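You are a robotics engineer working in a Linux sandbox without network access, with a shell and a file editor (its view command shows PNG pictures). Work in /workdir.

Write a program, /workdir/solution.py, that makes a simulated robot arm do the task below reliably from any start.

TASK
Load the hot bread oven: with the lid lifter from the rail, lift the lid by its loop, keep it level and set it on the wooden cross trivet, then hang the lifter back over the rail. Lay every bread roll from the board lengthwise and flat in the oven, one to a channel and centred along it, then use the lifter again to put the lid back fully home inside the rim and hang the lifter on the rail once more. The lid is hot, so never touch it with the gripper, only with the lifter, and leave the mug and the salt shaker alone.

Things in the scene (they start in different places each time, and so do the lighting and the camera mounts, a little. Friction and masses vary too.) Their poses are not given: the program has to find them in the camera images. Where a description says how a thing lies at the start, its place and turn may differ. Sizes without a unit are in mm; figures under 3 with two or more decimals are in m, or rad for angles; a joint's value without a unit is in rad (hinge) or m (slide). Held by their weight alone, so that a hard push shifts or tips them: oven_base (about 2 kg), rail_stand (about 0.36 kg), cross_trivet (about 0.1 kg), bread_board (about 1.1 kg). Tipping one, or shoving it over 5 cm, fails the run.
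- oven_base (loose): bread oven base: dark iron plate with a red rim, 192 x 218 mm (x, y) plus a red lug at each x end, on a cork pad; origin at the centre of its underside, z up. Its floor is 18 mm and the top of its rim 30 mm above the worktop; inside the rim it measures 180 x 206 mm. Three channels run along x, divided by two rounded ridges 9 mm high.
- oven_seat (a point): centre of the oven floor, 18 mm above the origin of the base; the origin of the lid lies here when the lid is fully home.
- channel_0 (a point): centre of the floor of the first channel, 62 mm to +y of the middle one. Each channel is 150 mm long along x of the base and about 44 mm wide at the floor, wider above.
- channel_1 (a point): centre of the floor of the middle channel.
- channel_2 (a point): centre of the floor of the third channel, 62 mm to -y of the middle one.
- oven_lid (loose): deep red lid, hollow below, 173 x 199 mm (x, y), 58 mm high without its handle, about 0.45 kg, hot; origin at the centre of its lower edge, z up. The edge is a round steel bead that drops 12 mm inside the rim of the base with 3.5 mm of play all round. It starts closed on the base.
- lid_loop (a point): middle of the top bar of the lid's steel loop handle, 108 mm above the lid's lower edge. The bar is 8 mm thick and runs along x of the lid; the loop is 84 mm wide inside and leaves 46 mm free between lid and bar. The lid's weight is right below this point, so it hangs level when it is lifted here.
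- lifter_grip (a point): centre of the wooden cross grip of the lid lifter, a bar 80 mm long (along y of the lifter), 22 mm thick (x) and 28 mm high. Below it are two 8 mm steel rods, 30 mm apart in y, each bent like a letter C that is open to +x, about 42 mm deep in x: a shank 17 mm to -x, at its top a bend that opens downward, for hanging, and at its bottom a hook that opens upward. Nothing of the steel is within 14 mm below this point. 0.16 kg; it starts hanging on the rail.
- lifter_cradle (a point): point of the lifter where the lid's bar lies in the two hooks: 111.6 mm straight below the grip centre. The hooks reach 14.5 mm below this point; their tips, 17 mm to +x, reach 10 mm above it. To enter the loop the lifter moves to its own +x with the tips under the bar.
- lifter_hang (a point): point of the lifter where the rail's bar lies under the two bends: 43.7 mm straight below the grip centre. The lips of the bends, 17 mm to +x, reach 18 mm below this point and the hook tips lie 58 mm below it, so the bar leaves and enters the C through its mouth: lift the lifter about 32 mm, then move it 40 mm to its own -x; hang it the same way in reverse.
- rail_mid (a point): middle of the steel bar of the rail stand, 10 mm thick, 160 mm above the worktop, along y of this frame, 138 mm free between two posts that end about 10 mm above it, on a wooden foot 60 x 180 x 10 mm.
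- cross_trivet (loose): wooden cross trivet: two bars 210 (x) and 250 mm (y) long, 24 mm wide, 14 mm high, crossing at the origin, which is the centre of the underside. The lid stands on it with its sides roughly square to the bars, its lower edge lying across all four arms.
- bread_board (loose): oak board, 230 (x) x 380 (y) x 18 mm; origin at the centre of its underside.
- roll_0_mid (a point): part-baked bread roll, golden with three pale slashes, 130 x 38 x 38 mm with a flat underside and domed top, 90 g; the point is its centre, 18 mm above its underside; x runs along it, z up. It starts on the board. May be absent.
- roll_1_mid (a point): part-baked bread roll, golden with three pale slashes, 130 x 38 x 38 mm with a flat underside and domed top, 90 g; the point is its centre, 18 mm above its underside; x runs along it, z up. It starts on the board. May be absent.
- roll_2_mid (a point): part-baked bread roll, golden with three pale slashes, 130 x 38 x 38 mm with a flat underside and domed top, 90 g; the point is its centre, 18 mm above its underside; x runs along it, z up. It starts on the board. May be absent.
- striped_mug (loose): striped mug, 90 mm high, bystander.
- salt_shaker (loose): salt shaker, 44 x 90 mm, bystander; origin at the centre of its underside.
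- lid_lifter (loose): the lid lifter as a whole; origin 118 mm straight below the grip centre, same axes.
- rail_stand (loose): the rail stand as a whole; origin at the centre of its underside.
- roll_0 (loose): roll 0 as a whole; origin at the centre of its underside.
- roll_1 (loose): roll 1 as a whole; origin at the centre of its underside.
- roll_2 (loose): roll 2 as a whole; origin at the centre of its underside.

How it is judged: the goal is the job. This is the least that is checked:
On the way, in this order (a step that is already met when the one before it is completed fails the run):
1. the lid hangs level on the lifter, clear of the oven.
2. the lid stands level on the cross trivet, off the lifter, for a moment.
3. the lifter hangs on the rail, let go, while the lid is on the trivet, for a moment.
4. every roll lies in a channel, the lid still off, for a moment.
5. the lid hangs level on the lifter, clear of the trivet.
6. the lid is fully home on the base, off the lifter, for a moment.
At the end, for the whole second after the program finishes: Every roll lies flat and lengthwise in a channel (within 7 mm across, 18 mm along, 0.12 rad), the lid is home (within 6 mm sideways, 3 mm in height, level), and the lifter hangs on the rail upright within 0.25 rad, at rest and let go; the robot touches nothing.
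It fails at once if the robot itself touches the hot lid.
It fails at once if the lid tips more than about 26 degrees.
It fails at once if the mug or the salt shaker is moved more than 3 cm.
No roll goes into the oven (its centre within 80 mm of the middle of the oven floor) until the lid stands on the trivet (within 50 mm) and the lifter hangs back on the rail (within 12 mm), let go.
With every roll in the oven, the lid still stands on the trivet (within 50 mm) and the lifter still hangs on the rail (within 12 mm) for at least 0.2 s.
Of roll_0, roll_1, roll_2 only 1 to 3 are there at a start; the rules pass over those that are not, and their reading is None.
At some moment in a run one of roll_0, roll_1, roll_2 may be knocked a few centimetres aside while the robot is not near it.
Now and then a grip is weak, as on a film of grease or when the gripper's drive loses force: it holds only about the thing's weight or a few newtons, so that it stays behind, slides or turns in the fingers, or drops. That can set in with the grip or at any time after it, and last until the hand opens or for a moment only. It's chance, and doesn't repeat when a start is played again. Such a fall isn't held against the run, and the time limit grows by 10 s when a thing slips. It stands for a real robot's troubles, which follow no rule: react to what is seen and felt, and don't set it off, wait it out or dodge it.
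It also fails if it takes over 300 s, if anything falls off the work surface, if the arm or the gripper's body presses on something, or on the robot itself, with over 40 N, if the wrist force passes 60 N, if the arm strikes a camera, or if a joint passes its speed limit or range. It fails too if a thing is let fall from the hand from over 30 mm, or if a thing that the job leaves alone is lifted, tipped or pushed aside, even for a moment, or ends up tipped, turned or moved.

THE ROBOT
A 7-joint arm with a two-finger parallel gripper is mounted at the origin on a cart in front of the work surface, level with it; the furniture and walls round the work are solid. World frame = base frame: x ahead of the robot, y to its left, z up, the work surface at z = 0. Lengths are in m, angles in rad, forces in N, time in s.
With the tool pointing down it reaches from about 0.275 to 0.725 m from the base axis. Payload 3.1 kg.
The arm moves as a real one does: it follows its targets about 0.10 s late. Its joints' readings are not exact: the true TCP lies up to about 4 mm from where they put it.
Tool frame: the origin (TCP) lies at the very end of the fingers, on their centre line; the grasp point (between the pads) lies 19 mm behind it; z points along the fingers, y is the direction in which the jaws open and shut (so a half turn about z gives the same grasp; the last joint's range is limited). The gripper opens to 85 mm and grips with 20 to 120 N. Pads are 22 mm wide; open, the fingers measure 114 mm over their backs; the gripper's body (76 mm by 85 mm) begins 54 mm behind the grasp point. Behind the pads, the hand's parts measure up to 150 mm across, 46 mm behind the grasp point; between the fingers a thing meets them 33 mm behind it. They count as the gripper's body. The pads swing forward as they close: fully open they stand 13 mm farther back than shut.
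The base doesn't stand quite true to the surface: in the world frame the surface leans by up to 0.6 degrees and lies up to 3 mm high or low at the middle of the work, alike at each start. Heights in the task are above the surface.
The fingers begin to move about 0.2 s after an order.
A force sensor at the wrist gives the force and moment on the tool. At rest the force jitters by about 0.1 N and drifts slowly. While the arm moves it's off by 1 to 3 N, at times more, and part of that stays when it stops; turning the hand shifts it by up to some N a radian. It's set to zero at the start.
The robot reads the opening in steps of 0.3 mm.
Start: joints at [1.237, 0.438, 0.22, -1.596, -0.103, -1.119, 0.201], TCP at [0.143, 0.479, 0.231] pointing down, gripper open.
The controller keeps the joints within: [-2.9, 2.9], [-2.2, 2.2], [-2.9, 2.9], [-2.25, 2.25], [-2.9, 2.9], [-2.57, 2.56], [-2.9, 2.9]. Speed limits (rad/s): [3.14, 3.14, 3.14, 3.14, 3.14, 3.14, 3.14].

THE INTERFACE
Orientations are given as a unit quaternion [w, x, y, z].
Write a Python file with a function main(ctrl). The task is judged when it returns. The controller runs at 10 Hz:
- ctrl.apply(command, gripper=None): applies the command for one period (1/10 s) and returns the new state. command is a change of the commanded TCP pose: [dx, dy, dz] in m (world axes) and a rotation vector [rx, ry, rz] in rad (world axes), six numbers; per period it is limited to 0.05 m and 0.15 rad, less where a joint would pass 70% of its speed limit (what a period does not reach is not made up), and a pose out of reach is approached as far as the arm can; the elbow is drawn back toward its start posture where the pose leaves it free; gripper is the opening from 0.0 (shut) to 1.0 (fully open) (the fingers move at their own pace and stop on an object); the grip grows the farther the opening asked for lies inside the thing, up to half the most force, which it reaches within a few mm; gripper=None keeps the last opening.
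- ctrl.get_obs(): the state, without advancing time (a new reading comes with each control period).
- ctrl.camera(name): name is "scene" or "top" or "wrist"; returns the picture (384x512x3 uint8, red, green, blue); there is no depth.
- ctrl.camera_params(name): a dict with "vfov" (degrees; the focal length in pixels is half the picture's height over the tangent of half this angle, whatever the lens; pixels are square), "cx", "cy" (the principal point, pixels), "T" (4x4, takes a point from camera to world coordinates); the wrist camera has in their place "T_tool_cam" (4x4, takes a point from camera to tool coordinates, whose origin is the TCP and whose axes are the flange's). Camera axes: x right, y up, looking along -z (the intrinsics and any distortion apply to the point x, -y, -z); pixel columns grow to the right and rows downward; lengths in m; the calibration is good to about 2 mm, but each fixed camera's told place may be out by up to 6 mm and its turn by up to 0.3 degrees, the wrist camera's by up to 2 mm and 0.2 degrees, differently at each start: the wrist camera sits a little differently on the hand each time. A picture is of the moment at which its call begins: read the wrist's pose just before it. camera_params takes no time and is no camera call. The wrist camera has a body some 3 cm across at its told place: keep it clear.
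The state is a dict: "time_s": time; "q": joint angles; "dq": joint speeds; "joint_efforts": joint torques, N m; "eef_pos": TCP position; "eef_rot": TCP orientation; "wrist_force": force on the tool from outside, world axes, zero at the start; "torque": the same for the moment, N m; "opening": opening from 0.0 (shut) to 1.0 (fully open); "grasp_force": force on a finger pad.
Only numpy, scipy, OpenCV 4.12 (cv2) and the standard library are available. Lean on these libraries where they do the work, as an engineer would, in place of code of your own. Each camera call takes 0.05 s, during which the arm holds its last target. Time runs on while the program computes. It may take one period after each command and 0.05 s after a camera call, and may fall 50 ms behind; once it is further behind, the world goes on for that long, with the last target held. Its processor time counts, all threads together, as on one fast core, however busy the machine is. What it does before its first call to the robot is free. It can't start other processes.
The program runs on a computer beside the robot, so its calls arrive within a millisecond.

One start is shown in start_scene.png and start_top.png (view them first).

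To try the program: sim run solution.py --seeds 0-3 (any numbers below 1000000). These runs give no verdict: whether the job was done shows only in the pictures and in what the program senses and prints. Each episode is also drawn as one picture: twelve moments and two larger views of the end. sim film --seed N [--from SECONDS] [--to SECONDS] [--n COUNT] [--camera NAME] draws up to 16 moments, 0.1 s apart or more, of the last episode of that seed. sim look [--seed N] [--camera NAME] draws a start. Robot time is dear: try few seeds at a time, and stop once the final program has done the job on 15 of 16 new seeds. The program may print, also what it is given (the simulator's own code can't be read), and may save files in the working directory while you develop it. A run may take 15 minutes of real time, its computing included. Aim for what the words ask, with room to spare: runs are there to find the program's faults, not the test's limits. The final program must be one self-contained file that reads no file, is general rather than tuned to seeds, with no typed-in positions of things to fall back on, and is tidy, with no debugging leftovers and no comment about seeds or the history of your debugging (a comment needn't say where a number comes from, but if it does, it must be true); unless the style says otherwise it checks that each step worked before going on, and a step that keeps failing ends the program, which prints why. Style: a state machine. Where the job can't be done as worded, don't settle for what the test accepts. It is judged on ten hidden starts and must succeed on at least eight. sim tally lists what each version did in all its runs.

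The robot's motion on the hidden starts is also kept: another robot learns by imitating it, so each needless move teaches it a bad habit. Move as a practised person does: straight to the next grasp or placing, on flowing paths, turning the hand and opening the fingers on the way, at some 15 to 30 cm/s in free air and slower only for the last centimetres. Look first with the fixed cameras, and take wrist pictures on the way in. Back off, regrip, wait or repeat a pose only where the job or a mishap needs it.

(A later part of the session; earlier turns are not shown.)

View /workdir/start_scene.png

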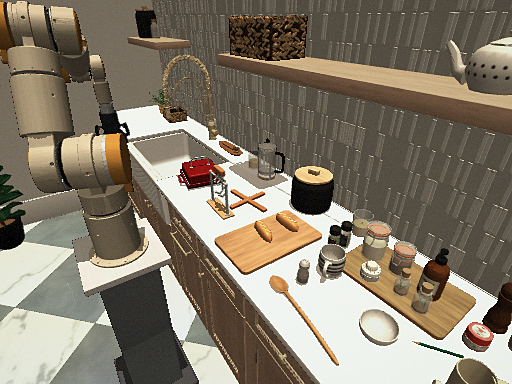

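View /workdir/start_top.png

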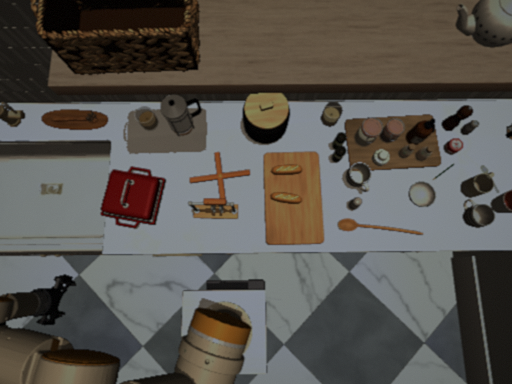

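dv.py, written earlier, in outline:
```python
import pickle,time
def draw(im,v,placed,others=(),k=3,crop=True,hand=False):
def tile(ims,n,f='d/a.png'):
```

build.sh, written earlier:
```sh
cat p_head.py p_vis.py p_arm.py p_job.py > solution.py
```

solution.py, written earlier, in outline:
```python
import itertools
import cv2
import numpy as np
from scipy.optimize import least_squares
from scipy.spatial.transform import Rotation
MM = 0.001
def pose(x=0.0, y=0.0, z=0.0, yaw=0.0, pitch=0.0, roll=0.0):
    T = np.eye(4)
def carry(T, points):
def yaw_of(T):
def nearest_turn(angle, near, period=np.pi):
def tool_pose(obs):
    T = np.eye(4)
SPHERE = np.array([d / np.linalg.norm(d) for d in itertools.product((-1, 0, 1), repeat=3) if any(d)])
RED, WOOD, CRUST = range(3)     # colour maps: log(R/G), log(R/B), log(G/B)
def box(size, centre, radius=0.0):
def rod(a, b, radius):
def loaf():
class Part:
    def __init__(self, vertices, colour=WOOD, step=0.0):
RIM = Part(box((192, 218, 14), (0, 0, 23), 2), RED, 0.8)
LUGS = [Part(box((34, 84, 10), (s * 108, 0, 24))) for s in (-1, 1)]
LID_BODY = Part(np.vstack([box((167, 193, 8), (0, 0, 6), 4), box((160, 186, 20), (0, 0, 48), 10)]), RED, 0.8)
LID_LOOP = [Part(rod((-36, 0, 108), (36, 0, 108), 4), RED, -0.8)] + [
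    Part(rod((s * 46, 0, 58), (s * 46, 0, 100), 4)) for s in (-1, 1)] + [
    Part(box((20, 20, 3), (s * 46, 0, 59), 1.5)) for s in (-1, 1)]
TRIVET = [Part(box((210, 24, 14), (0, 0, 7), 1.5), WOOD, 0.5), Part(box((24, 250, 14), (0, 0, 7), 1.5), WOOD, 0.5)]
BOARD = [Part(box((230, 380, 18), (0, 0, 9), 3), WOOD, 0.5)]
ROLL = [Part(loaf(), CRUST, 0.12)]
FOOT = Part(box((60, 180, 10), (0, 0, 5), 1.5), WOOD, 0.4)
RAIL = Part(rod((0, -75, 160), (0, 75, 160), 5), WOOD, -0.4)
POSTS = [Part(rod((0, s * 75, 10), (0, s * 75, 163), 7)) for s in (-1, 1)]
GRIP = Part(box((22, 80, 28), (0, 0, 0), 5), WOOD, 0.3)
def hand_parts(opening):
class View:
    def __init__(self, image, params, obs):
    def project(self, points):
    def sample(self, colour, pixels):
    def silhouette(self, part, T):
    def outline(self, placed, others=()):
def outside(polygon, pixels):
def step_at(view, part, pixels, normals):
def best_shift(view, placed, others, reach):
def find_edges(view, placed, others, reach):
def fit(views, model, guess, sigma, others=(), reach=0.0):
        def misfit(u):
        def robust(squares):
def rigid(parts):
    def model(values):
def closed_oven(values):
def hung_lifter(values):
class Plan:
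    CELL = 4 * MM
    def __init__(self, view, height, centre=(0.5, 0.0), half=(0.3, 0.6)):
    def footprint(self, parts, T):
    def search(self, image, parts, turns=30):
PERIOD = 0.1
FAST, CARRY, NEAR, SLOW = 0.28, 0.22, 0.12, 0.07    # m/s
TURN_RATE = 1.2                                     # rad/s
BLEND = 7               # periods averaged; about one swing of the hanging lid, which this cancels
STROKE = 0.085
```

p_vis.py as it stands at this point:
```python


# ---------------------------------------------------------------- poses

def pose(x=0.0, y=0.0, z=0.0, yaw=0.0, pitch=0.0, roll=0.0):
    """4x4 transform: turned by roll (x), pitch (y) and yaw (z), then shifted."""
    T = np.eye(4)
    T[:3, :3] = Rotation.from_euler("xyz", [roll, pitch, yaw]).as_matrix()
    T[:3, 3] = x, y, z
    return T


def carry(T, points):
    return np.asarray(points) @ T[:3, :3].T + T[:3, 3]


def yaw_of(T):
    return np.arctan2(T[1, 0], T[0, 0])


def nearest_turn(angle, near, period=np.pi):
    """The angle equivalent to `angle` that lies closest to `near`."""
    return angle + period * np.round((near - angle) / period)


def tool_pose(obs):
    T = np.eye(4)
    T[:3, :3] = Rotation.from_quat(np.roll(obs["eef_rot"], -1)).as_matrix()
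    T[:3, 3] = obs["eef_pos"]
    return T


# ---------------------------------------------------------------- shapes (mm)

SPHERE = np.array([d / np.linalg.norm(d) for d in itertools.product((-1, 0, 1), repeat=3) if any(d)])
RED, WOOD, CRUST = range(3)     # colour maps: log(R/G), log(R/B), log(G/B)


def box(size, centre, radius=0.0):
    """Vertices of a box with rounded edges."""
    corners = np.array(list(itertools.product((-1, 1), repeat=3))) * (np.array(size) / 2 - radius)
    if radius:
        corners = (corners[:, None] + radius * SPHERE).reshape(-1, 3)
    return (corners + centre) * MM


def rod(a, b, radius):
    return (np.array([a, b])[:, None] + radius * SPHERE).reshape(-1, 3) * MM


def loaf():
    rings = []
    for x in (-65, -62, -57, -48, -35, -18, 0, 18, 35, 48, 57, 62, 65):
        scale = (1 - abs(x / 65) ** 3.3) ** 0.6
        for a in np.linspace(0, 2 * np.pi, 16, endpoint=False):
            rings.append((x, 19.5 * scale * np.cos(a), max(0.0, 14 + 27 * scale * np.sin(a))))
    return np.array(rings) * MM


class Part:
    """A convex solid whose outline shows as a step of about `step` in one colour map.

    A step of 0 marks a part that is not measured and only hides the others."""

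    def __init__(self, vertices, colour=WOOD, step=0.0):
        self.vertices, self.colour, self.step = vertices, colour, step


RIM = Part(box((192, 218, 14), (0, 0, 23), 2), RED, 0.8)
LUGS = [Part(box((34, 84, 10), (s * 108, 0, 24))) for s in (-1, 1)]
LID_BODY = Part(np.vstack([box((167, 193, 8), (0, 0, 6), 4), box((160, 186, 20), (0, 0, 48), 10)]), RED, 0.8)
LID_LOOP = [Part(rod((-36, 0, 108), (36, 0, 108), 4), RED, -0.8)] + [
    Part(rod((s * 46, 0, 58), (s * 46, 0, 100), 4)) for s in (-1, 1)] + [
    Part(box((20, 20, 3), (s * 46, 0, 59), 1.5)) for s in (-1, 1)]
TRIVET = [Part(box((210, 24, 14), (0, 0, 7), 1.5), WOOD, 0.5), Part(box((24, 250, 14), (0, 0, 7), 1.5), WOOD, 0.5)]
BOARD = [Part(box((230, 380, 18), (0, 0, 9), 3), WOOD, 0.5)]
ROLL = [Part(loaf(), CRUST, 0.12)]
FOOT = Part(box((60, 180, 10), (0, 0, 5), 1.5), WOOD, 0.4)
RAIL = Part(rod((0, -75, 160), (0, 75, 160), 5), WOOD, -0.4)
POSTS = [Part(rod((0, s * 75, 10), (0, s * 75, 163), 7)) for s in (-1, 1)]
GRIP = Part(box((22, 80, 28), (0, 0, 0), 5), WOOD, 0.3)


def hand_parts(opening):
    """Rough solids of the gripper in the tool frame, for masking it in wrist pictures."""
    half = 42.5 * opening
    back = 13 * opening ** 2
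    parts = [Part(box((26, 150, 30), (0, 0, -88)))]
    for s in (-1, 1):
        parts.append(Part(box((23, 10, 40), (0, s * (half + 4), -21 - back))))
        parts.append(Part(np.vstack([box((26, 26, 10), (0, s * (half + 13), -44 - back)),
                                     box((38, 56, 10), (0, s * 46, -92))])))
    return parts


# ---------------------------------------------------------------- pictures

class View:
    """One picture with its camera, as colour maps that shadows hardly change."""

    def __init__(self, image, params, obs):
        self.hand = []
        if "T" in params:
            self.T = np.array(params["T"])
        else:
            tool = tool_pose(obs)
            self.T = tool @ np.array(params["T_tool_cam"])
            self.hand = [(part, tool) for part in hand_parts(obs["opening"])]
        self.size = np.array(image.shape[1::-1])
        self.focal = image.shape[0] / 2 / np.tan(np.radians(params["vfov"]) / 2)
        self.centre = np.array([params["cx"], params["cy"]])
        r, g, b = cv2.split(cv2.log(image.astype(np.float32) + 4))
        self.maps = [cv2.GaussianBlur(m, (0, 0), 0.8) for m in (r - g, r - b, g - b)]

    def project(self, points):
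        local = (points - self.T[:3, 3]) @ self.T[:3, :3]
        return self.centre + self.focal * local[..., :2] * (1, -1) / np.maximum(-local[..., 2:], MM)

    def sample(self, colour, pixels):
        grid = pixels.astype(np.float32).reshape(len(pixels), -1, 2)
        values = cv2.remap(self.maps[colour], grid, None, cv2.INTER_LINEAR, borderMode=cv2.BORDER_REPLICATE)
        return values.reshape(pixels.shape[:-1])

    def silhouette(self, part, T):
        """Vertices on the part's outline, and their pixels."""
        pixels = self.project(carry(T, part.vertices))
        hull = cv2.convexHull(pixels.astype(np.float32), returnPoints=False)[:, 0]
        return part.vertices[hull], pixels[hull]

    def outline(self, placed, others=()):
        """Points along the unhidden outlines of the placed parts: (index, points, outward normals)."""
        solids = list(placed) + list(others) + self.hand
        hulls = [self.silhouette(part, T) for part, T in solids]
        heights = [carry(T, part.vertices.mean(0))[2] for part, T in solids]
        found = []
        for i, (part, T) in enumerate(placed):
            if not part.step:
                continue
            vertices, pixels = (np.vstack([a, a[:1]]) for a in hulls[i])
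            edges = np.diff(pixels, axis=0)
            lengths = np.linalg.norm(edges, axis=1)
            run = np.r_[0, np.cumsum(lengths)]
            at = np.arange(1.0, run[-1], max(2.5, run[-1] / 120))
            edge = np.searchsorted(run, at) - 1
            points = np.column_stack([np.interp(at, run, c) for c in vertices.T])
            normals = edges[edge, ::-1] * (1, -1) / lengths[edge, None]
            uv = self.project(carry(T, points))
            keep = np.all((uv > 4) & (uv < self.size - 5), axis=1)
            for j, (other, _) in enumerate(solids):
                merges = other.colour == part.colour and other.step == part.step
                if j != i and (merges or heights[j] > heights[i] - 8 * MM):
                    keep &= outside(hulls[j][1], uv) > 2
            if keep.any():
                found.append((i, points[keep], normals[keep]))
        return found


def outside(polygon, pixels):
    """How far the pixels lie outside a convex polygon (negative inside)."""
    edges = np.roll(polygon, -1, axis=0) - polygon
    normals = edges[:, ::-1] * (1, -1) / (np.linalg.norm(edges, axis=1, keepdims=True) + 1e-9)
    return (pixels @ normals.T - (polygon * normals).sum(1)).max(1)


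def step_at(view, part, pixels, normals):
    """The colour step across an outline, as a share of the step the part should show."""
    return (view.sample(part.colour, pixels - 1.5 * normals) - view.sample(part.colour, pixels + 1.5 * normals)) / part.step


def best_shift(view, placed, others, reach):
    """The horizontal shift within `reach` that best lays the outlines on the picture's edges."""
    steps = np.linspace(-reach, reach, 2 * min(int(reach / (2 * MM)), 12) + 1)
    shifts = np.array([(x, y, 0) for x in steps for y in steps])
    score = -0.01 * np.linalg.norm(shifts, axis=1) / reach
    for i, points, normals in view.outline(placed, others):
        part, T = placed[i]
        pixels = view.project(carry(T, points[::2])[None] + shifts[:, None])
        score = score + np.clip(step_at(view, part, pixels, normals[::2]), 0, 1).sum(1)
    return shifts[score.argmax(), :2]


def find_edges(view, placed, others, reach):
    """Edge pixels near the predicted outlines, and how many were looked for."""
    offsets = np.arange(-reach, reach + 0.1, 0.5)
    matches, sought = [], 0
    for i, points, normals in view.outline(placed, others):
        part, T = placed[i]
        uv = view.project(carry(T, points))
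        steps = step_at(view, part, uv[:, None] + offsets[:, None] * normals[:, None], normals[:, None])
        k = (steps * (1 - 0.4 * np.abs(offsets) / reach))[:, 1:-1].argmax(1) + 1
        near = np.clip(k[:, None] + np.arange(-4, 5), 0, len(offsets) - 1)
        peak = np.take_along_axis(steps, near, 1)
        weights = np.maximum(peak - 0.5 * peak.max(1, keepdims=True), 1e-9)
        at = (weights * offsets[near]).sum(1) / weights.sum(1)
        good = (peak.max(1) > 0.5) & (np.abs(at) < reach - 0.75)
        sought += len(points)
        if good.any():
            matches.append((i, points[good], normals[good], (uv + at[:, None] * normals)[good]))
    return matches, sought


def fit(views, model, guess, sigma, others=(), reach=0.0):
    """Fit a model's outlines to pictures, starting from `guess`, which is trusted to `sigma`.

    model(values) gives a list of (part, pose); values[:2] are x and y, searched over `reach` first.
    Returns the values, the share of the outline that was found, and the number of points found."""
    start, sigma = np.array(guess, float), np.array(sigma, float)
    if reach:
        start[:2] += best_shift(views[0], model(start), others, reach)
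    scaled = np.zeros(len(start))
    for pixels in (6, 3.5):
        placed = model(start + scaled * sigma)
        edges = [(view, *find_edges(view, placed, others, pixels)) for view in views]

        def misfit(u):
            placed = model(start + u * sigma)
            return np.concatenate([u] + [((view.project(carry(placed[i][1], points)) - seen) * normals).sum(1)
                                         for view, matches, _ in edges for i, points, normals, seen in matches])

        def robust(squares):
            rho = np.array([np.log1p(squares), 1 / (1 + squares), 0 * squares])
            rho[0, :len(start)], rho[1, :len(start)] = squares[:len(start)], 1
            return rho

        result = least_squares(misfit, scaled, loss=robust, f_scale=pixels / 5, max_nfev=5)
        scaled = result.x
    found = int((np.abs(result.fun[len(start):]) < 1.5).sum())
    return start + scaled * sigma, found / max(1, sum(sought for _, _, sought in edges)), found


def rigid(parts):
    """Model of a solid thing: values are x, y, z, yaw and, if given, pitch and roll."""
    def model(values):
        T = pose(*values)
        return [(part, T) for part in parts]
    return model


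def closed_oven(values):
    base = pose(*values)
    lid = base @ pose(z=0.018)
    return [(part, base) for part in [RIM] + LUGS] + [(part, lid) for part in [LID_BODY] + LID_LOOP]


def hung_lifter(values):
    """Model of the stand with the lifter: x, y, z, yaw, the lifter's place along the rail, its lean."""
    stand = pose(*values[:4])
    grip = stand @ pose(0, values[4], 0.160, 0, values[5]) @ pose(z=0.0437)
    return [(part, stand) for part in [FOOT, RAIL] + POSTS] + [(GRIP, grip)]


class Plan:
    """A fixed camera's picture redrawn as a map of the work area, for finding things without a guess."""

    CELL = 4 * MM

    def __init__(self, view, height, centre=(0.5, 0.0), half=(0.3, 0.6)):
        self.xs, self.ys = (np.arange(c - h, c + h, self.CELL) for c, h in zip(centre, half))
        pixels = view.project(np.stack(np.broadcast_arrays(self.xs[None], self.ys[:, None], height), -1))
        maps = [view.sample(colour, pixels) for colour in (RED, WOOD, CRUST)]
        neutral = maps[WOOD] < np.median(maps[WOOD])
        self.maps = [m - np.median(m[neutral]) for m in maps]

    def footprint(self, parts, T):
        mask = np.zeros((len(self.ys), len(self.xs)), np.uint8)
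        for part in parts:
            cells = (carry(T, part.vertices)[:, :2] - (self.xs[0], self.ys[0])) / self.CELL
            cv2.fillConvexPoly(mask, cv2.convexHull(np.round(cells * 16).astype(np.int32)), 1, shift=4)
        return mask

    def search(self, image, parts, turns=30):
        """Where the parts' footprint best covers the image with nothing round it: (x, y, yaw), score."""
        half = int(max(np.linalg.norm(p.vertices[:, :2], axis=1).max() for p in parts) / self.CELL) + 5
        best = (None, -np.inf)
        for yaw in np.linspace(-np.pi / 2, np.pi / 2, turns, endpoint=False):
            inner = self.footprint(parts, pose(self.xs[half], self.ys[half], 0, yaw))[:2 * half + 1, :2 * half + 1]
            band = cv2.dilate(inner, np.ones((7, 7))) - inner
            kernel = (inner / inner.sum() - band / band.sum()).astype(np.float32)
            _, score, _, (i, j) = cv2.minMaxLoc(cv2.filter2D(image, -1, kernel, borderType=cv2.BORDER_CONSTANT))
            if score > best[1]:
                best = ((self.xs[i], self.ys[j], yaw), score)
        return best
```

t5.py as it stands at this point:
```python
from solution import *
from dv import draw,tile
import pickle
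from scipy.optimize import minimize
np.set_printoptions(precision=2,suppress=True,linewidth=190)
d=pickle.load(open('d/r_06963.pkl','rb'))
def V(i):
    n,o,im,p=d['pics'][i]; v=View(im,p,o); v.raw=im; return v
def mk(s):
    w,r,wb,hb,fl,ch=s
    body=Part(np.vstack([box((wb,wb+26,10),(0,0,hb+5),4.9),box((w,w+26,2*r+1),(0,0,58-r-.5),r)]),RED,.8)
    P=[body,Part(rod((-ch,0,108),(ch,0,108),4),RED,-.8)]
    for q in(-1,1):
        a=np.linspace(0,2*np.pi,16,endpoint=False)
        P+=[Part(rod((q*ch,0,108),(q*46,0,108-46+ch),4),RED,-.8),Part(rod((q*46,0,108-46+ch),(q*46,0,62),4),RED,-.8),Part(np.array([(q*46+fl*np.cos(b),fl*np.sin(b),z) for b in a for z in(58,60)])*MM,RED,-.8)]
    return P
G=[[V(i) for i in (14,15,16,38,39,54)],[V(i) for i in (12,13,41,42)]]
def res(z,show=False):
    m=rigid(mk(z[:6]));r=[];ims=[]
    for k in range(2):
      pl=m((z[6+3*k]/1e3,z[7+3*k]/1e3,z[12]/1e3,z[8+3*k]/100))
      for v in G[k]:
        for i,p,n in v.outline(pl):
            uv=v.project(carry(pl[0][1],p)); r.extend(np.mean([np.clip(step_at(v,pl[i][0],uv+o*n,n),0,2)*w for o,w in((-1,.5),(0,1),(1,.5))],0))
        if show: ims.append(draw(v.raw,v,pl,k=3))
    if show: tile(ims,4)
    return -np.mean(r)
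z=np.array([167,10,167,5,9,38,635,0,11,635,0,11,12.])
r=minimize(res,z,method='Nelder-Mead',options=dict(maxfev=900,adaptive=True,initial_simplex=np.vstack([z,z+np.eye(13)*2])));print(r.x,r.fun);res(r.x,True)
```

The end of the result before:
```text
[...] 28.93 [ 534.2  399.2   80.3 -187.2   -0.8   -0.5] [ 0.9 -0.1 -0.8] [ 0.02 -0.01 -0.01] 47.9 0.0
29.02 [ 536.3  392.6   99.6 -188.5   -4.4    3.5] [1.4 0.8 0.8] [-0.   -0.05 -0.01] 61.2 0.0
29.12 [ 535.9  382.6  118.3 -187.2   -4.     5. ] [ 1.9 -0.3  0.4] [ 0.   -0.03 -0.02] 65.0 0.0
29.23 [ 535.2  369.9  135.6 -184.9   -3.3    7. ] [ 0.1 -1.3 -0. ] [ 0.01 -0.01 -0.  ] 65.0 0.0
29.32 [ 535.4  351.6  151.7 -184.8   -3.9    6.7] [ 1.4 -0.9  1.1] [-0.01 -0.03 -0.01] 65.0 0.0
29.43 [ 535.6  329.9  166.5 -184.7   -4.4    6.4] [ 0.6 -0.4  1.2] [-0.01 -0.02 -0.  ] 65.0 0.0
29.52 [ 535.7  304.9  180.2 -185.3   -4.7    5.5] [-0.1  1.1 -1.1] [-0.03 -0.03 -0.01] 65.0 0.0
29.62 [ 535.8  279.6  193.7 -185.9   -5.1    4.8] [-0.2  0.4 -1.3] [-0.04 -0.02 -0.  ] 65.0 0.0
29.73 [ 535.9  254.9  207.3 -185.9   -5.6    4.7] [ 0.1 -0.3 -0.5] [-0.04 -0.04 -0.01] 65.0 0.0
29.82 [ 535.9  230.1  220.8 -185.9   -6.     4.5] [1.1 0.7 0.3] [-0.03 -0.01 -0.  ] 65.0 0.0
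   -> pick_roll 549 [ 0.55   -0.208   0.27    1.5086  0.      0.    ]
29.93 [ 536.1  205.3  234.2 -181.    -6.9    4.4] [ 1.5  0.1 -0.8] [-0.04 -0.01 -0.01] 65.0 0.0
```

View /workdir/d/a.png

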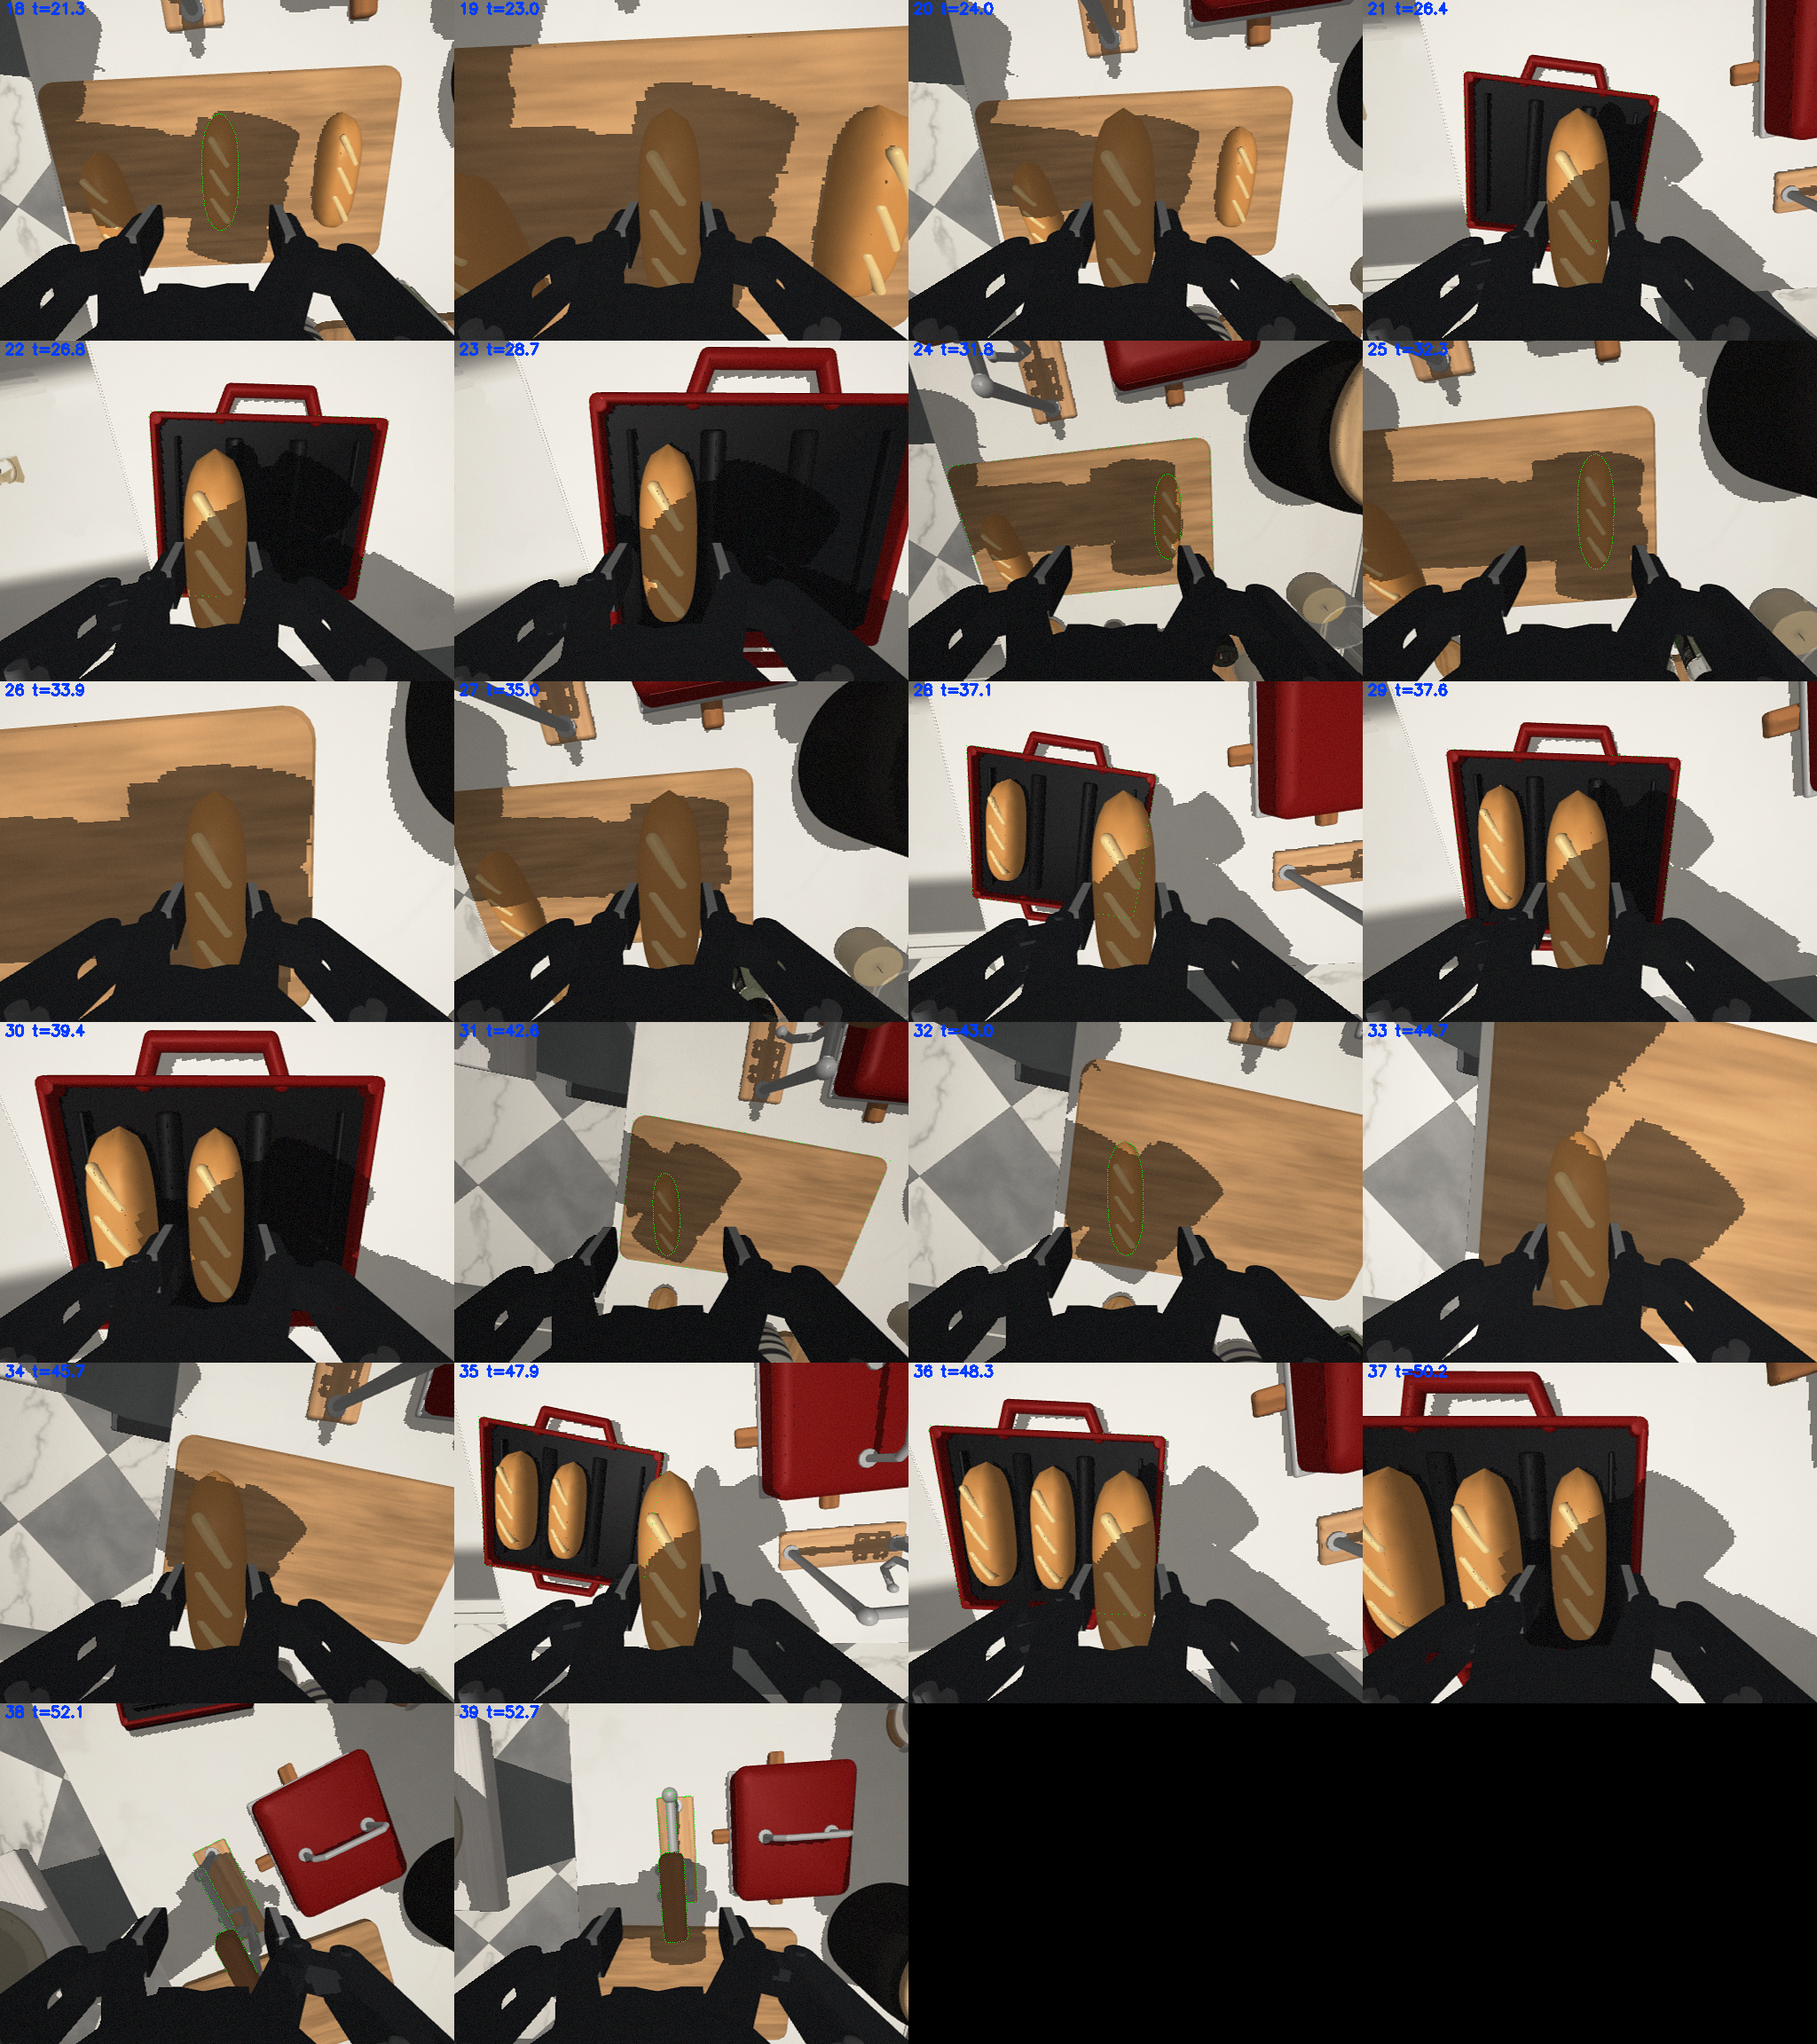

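```bash
cd /workdir; python3 - <<'E'
s=open('p_vis.py').read()
a=s.index('RIM = Part');b=s.index('TRIVET =')
s=s[:a]+'''RIM = Part(box((192, 218, 16), (0, 0, 22), 2), RED, 0.8)
LUGS = [Part(box((34, 84, 10), (s * 108, 0, 24))) for s in (-1, 1)]
LID = [Part(np.vstack([box((165, 191, 10), (0, 0, 8), 5), box((168, 194, 25), (0, 0, 45.5), 12)]), RED, 0.8),
       Part(rod((-35, 0, 108), (35, 0, 108), 4), RED, -0.8)]
LID += [Part(vertices * (s, 1, 1), RED, -0.8) for s in (-1, 1)
        for vertices in (rod((35, 0, 108), (46, 0, 97), 4), rod((46, 0, 97), (46, 0, 62), 4), disc((46, 0, 59), 10))]
'''+s[b:]
s=s.replace('[LID_BODY] + LID_LOOP','LID')
s=s.replace('''def loaf():''','''def disc(centre, radius):
    a = np.linspace(0, 2 * np.pi, 16, endpoint=False)
    return (centre + radius * np.column_stack([np.cos(a), np.sin(a), 0 * a])) * MM


def loaf():''')
s=s.replace("GRIP = Part(box((22, 80, 28), (0, 0, 0), 5), WOOD, 0.3)","GRIP = Part(box((22, 80, 28), (0, 0, 0), 6), CRUST, 0.25)")
open('p_vis.py','w').write(s)
E
sh build.sh; cat > t6.py <<'E'
from solution import *
from dv import draw,tile
import pickle
np.set_printoptions(precision=1,suppress=True,linewidth=190)
d=pickle.load(open('d/r_06963.pkl','rb'))
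hold=pose(yaw=-np.pi/2,pitch=LEAN)@pose(z=-0.019)
ims=[]
for i in list(range(3,16))+list(range(40,53)):
    n,o,im,p=d['pics'][i]; v=View(im,p,o); L=tool_pose(o)@FLIP@inv(hold)
    m=lambda x:[(GRIP,L@pose(*x))]
    x,sh,k=fit([v],m,np.zeros(6),(.003,.003,.008,.01,.001,.02)); print(i,x*1000,round(sh,2),k,end=' ')
    pl=m(x)
    if 7<=i<=12:
        m2=lambda x:[(q,L@pose(z=-CRADLE,yaw=-np.pi/2)@pose(*x)@pose(z=-LOOP)) for q in LID]
        x,sh,k=fit([v],m2,np.zeros(6),(.005,.003,.004,.03,.02,.05),others=pl); T=m2(x)[0][1];print('   lid',x*1000,round(sh,2),k,(T[:3,3]-L[:3,3])*1000,as_values(T)[3:]*1000,end='');pl=pl+m2(x)
    print()
    if i in(3,5,8,10,15,43): ims.append(draw(im,v,pl))
tile(ims,3)
E
python3 t6.py
```

View /workdir/d/a.png

```text
3 [-1.5 -0.3  3.1 -2.9 -0.  -1.3] 0.95 35 
4 [-1.5 -0.5  3.2  0.7 -0.   1.3] 1.0 37 
5 [-1.6 -0.6  4.3  0.  -0.   2.8] 1.0 37 
6 [-1.6 -0.4  3.7 -2.2 -0.  -0.6] 1.0 38 
7 [-1.6 -0.5  3.8  0.  -0.  -1.5] 1.0 38    lid [ 3.2 -0.8  3.9  0.9 -4.   2.8] 0.98 108 [   3.7   -1.1 -215.7] [-189.2   -5.     3.4]
8 [-1.6 -0.5  4.1 -1.2 -0.  -1.7] 0.97 37    lid [ 3.1 -0.6  4.4 -0.8  5.5 27.1] 1.0 108 [   3.5    1.2 -215.1] [-29.7   1.   22.2]
9 [-1.6 -0.5  3.9 -0.4 -0.  -0.9] 1.0 38    lid [  2.7  -0.6   3.9  -1.9   1.7 -27.4] 1.0 109 [   5.1   -4.3 -215.6] [101.5  -8.2 -33.3]
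10 [-1.6 -0.5  4.  -0.5 -0.  -0.9] 0.97 37    lid [ 2.6 -0.5  4.  -1.4  4.5 21.3] 1.0 108 [   1.2    2.8 -215.5] [108.    7.3  25.2]
11 [-1.6 -0.4  3.6  0.3 -0.  -2.6] 0.97 36    lid [  2.7  -0.5   4.   -1.1  -0.6 -25.5] 1.0 109 [   3.1   -3.  -215.6] [111.9  -0.5 -25.7]
12 [-1.5 -0.4  3.7 -1.5 -0.  -0.7] 1.0 37    lid [ 2.1 -0.1  8.3 -2.8  6.1 13.6] 1.0 109 [   1.7    1.4 -211.3] [108.9   4.6  12.8]
13 [-1.5 -0.5  4.1 -3.6 -0.   0.2] 0.97 36 
14 [-1.4 -0.2  1.6 -3.9 -0.   2.1] 0.88 35 
15 [-1.3 -0.3  2.3 -6.6 -0.   4.5] 0.76 28 
40 [-1.4 -1.2  3.4 -5.9 -0.  -0.1] 0.87 33 
41 [-1.6 -1.2  3.4 -0.7  0.  -3.2] 0.95 36 
42 [-1.5 -1.1  3.4 -2.9 -0.  -5.2] 1.0 38 
43 [-1.6 -1.1  3.7  0.3 -0.  -4.8] 0.97 37 
44 [-1.6 -1.2  3.9  0.7 -0.  -3.5] 1.0 38 
45 [-1.5 -1.1  3.1 -1.3 -0.  -3.3] 0.97 37 
46 [-1.4 -1.   1.3 -6.1 -0.   3. ] 0.77 30 
47 [-1.5 -1.1  2.  -5.4 -0.   2.1] 0.64 25 
48 [-1.6 -1.   1.9 -3.6 -0.   1.7] 0.51 19 
49 [-1.5 -1.1  1.8 -5.9 -0.   0.6] 0.5 20 
50 [-1.7 -1.3  4.3  1.  -0.  -0. ] 0.74 28 
51 [-1.4 -1.2  2.7 -2.2 -0.  -1.4] 1.0 39 
52 [-1.4 -1.   1.8 -5.2 -0.   3.6] 0.67 26
```

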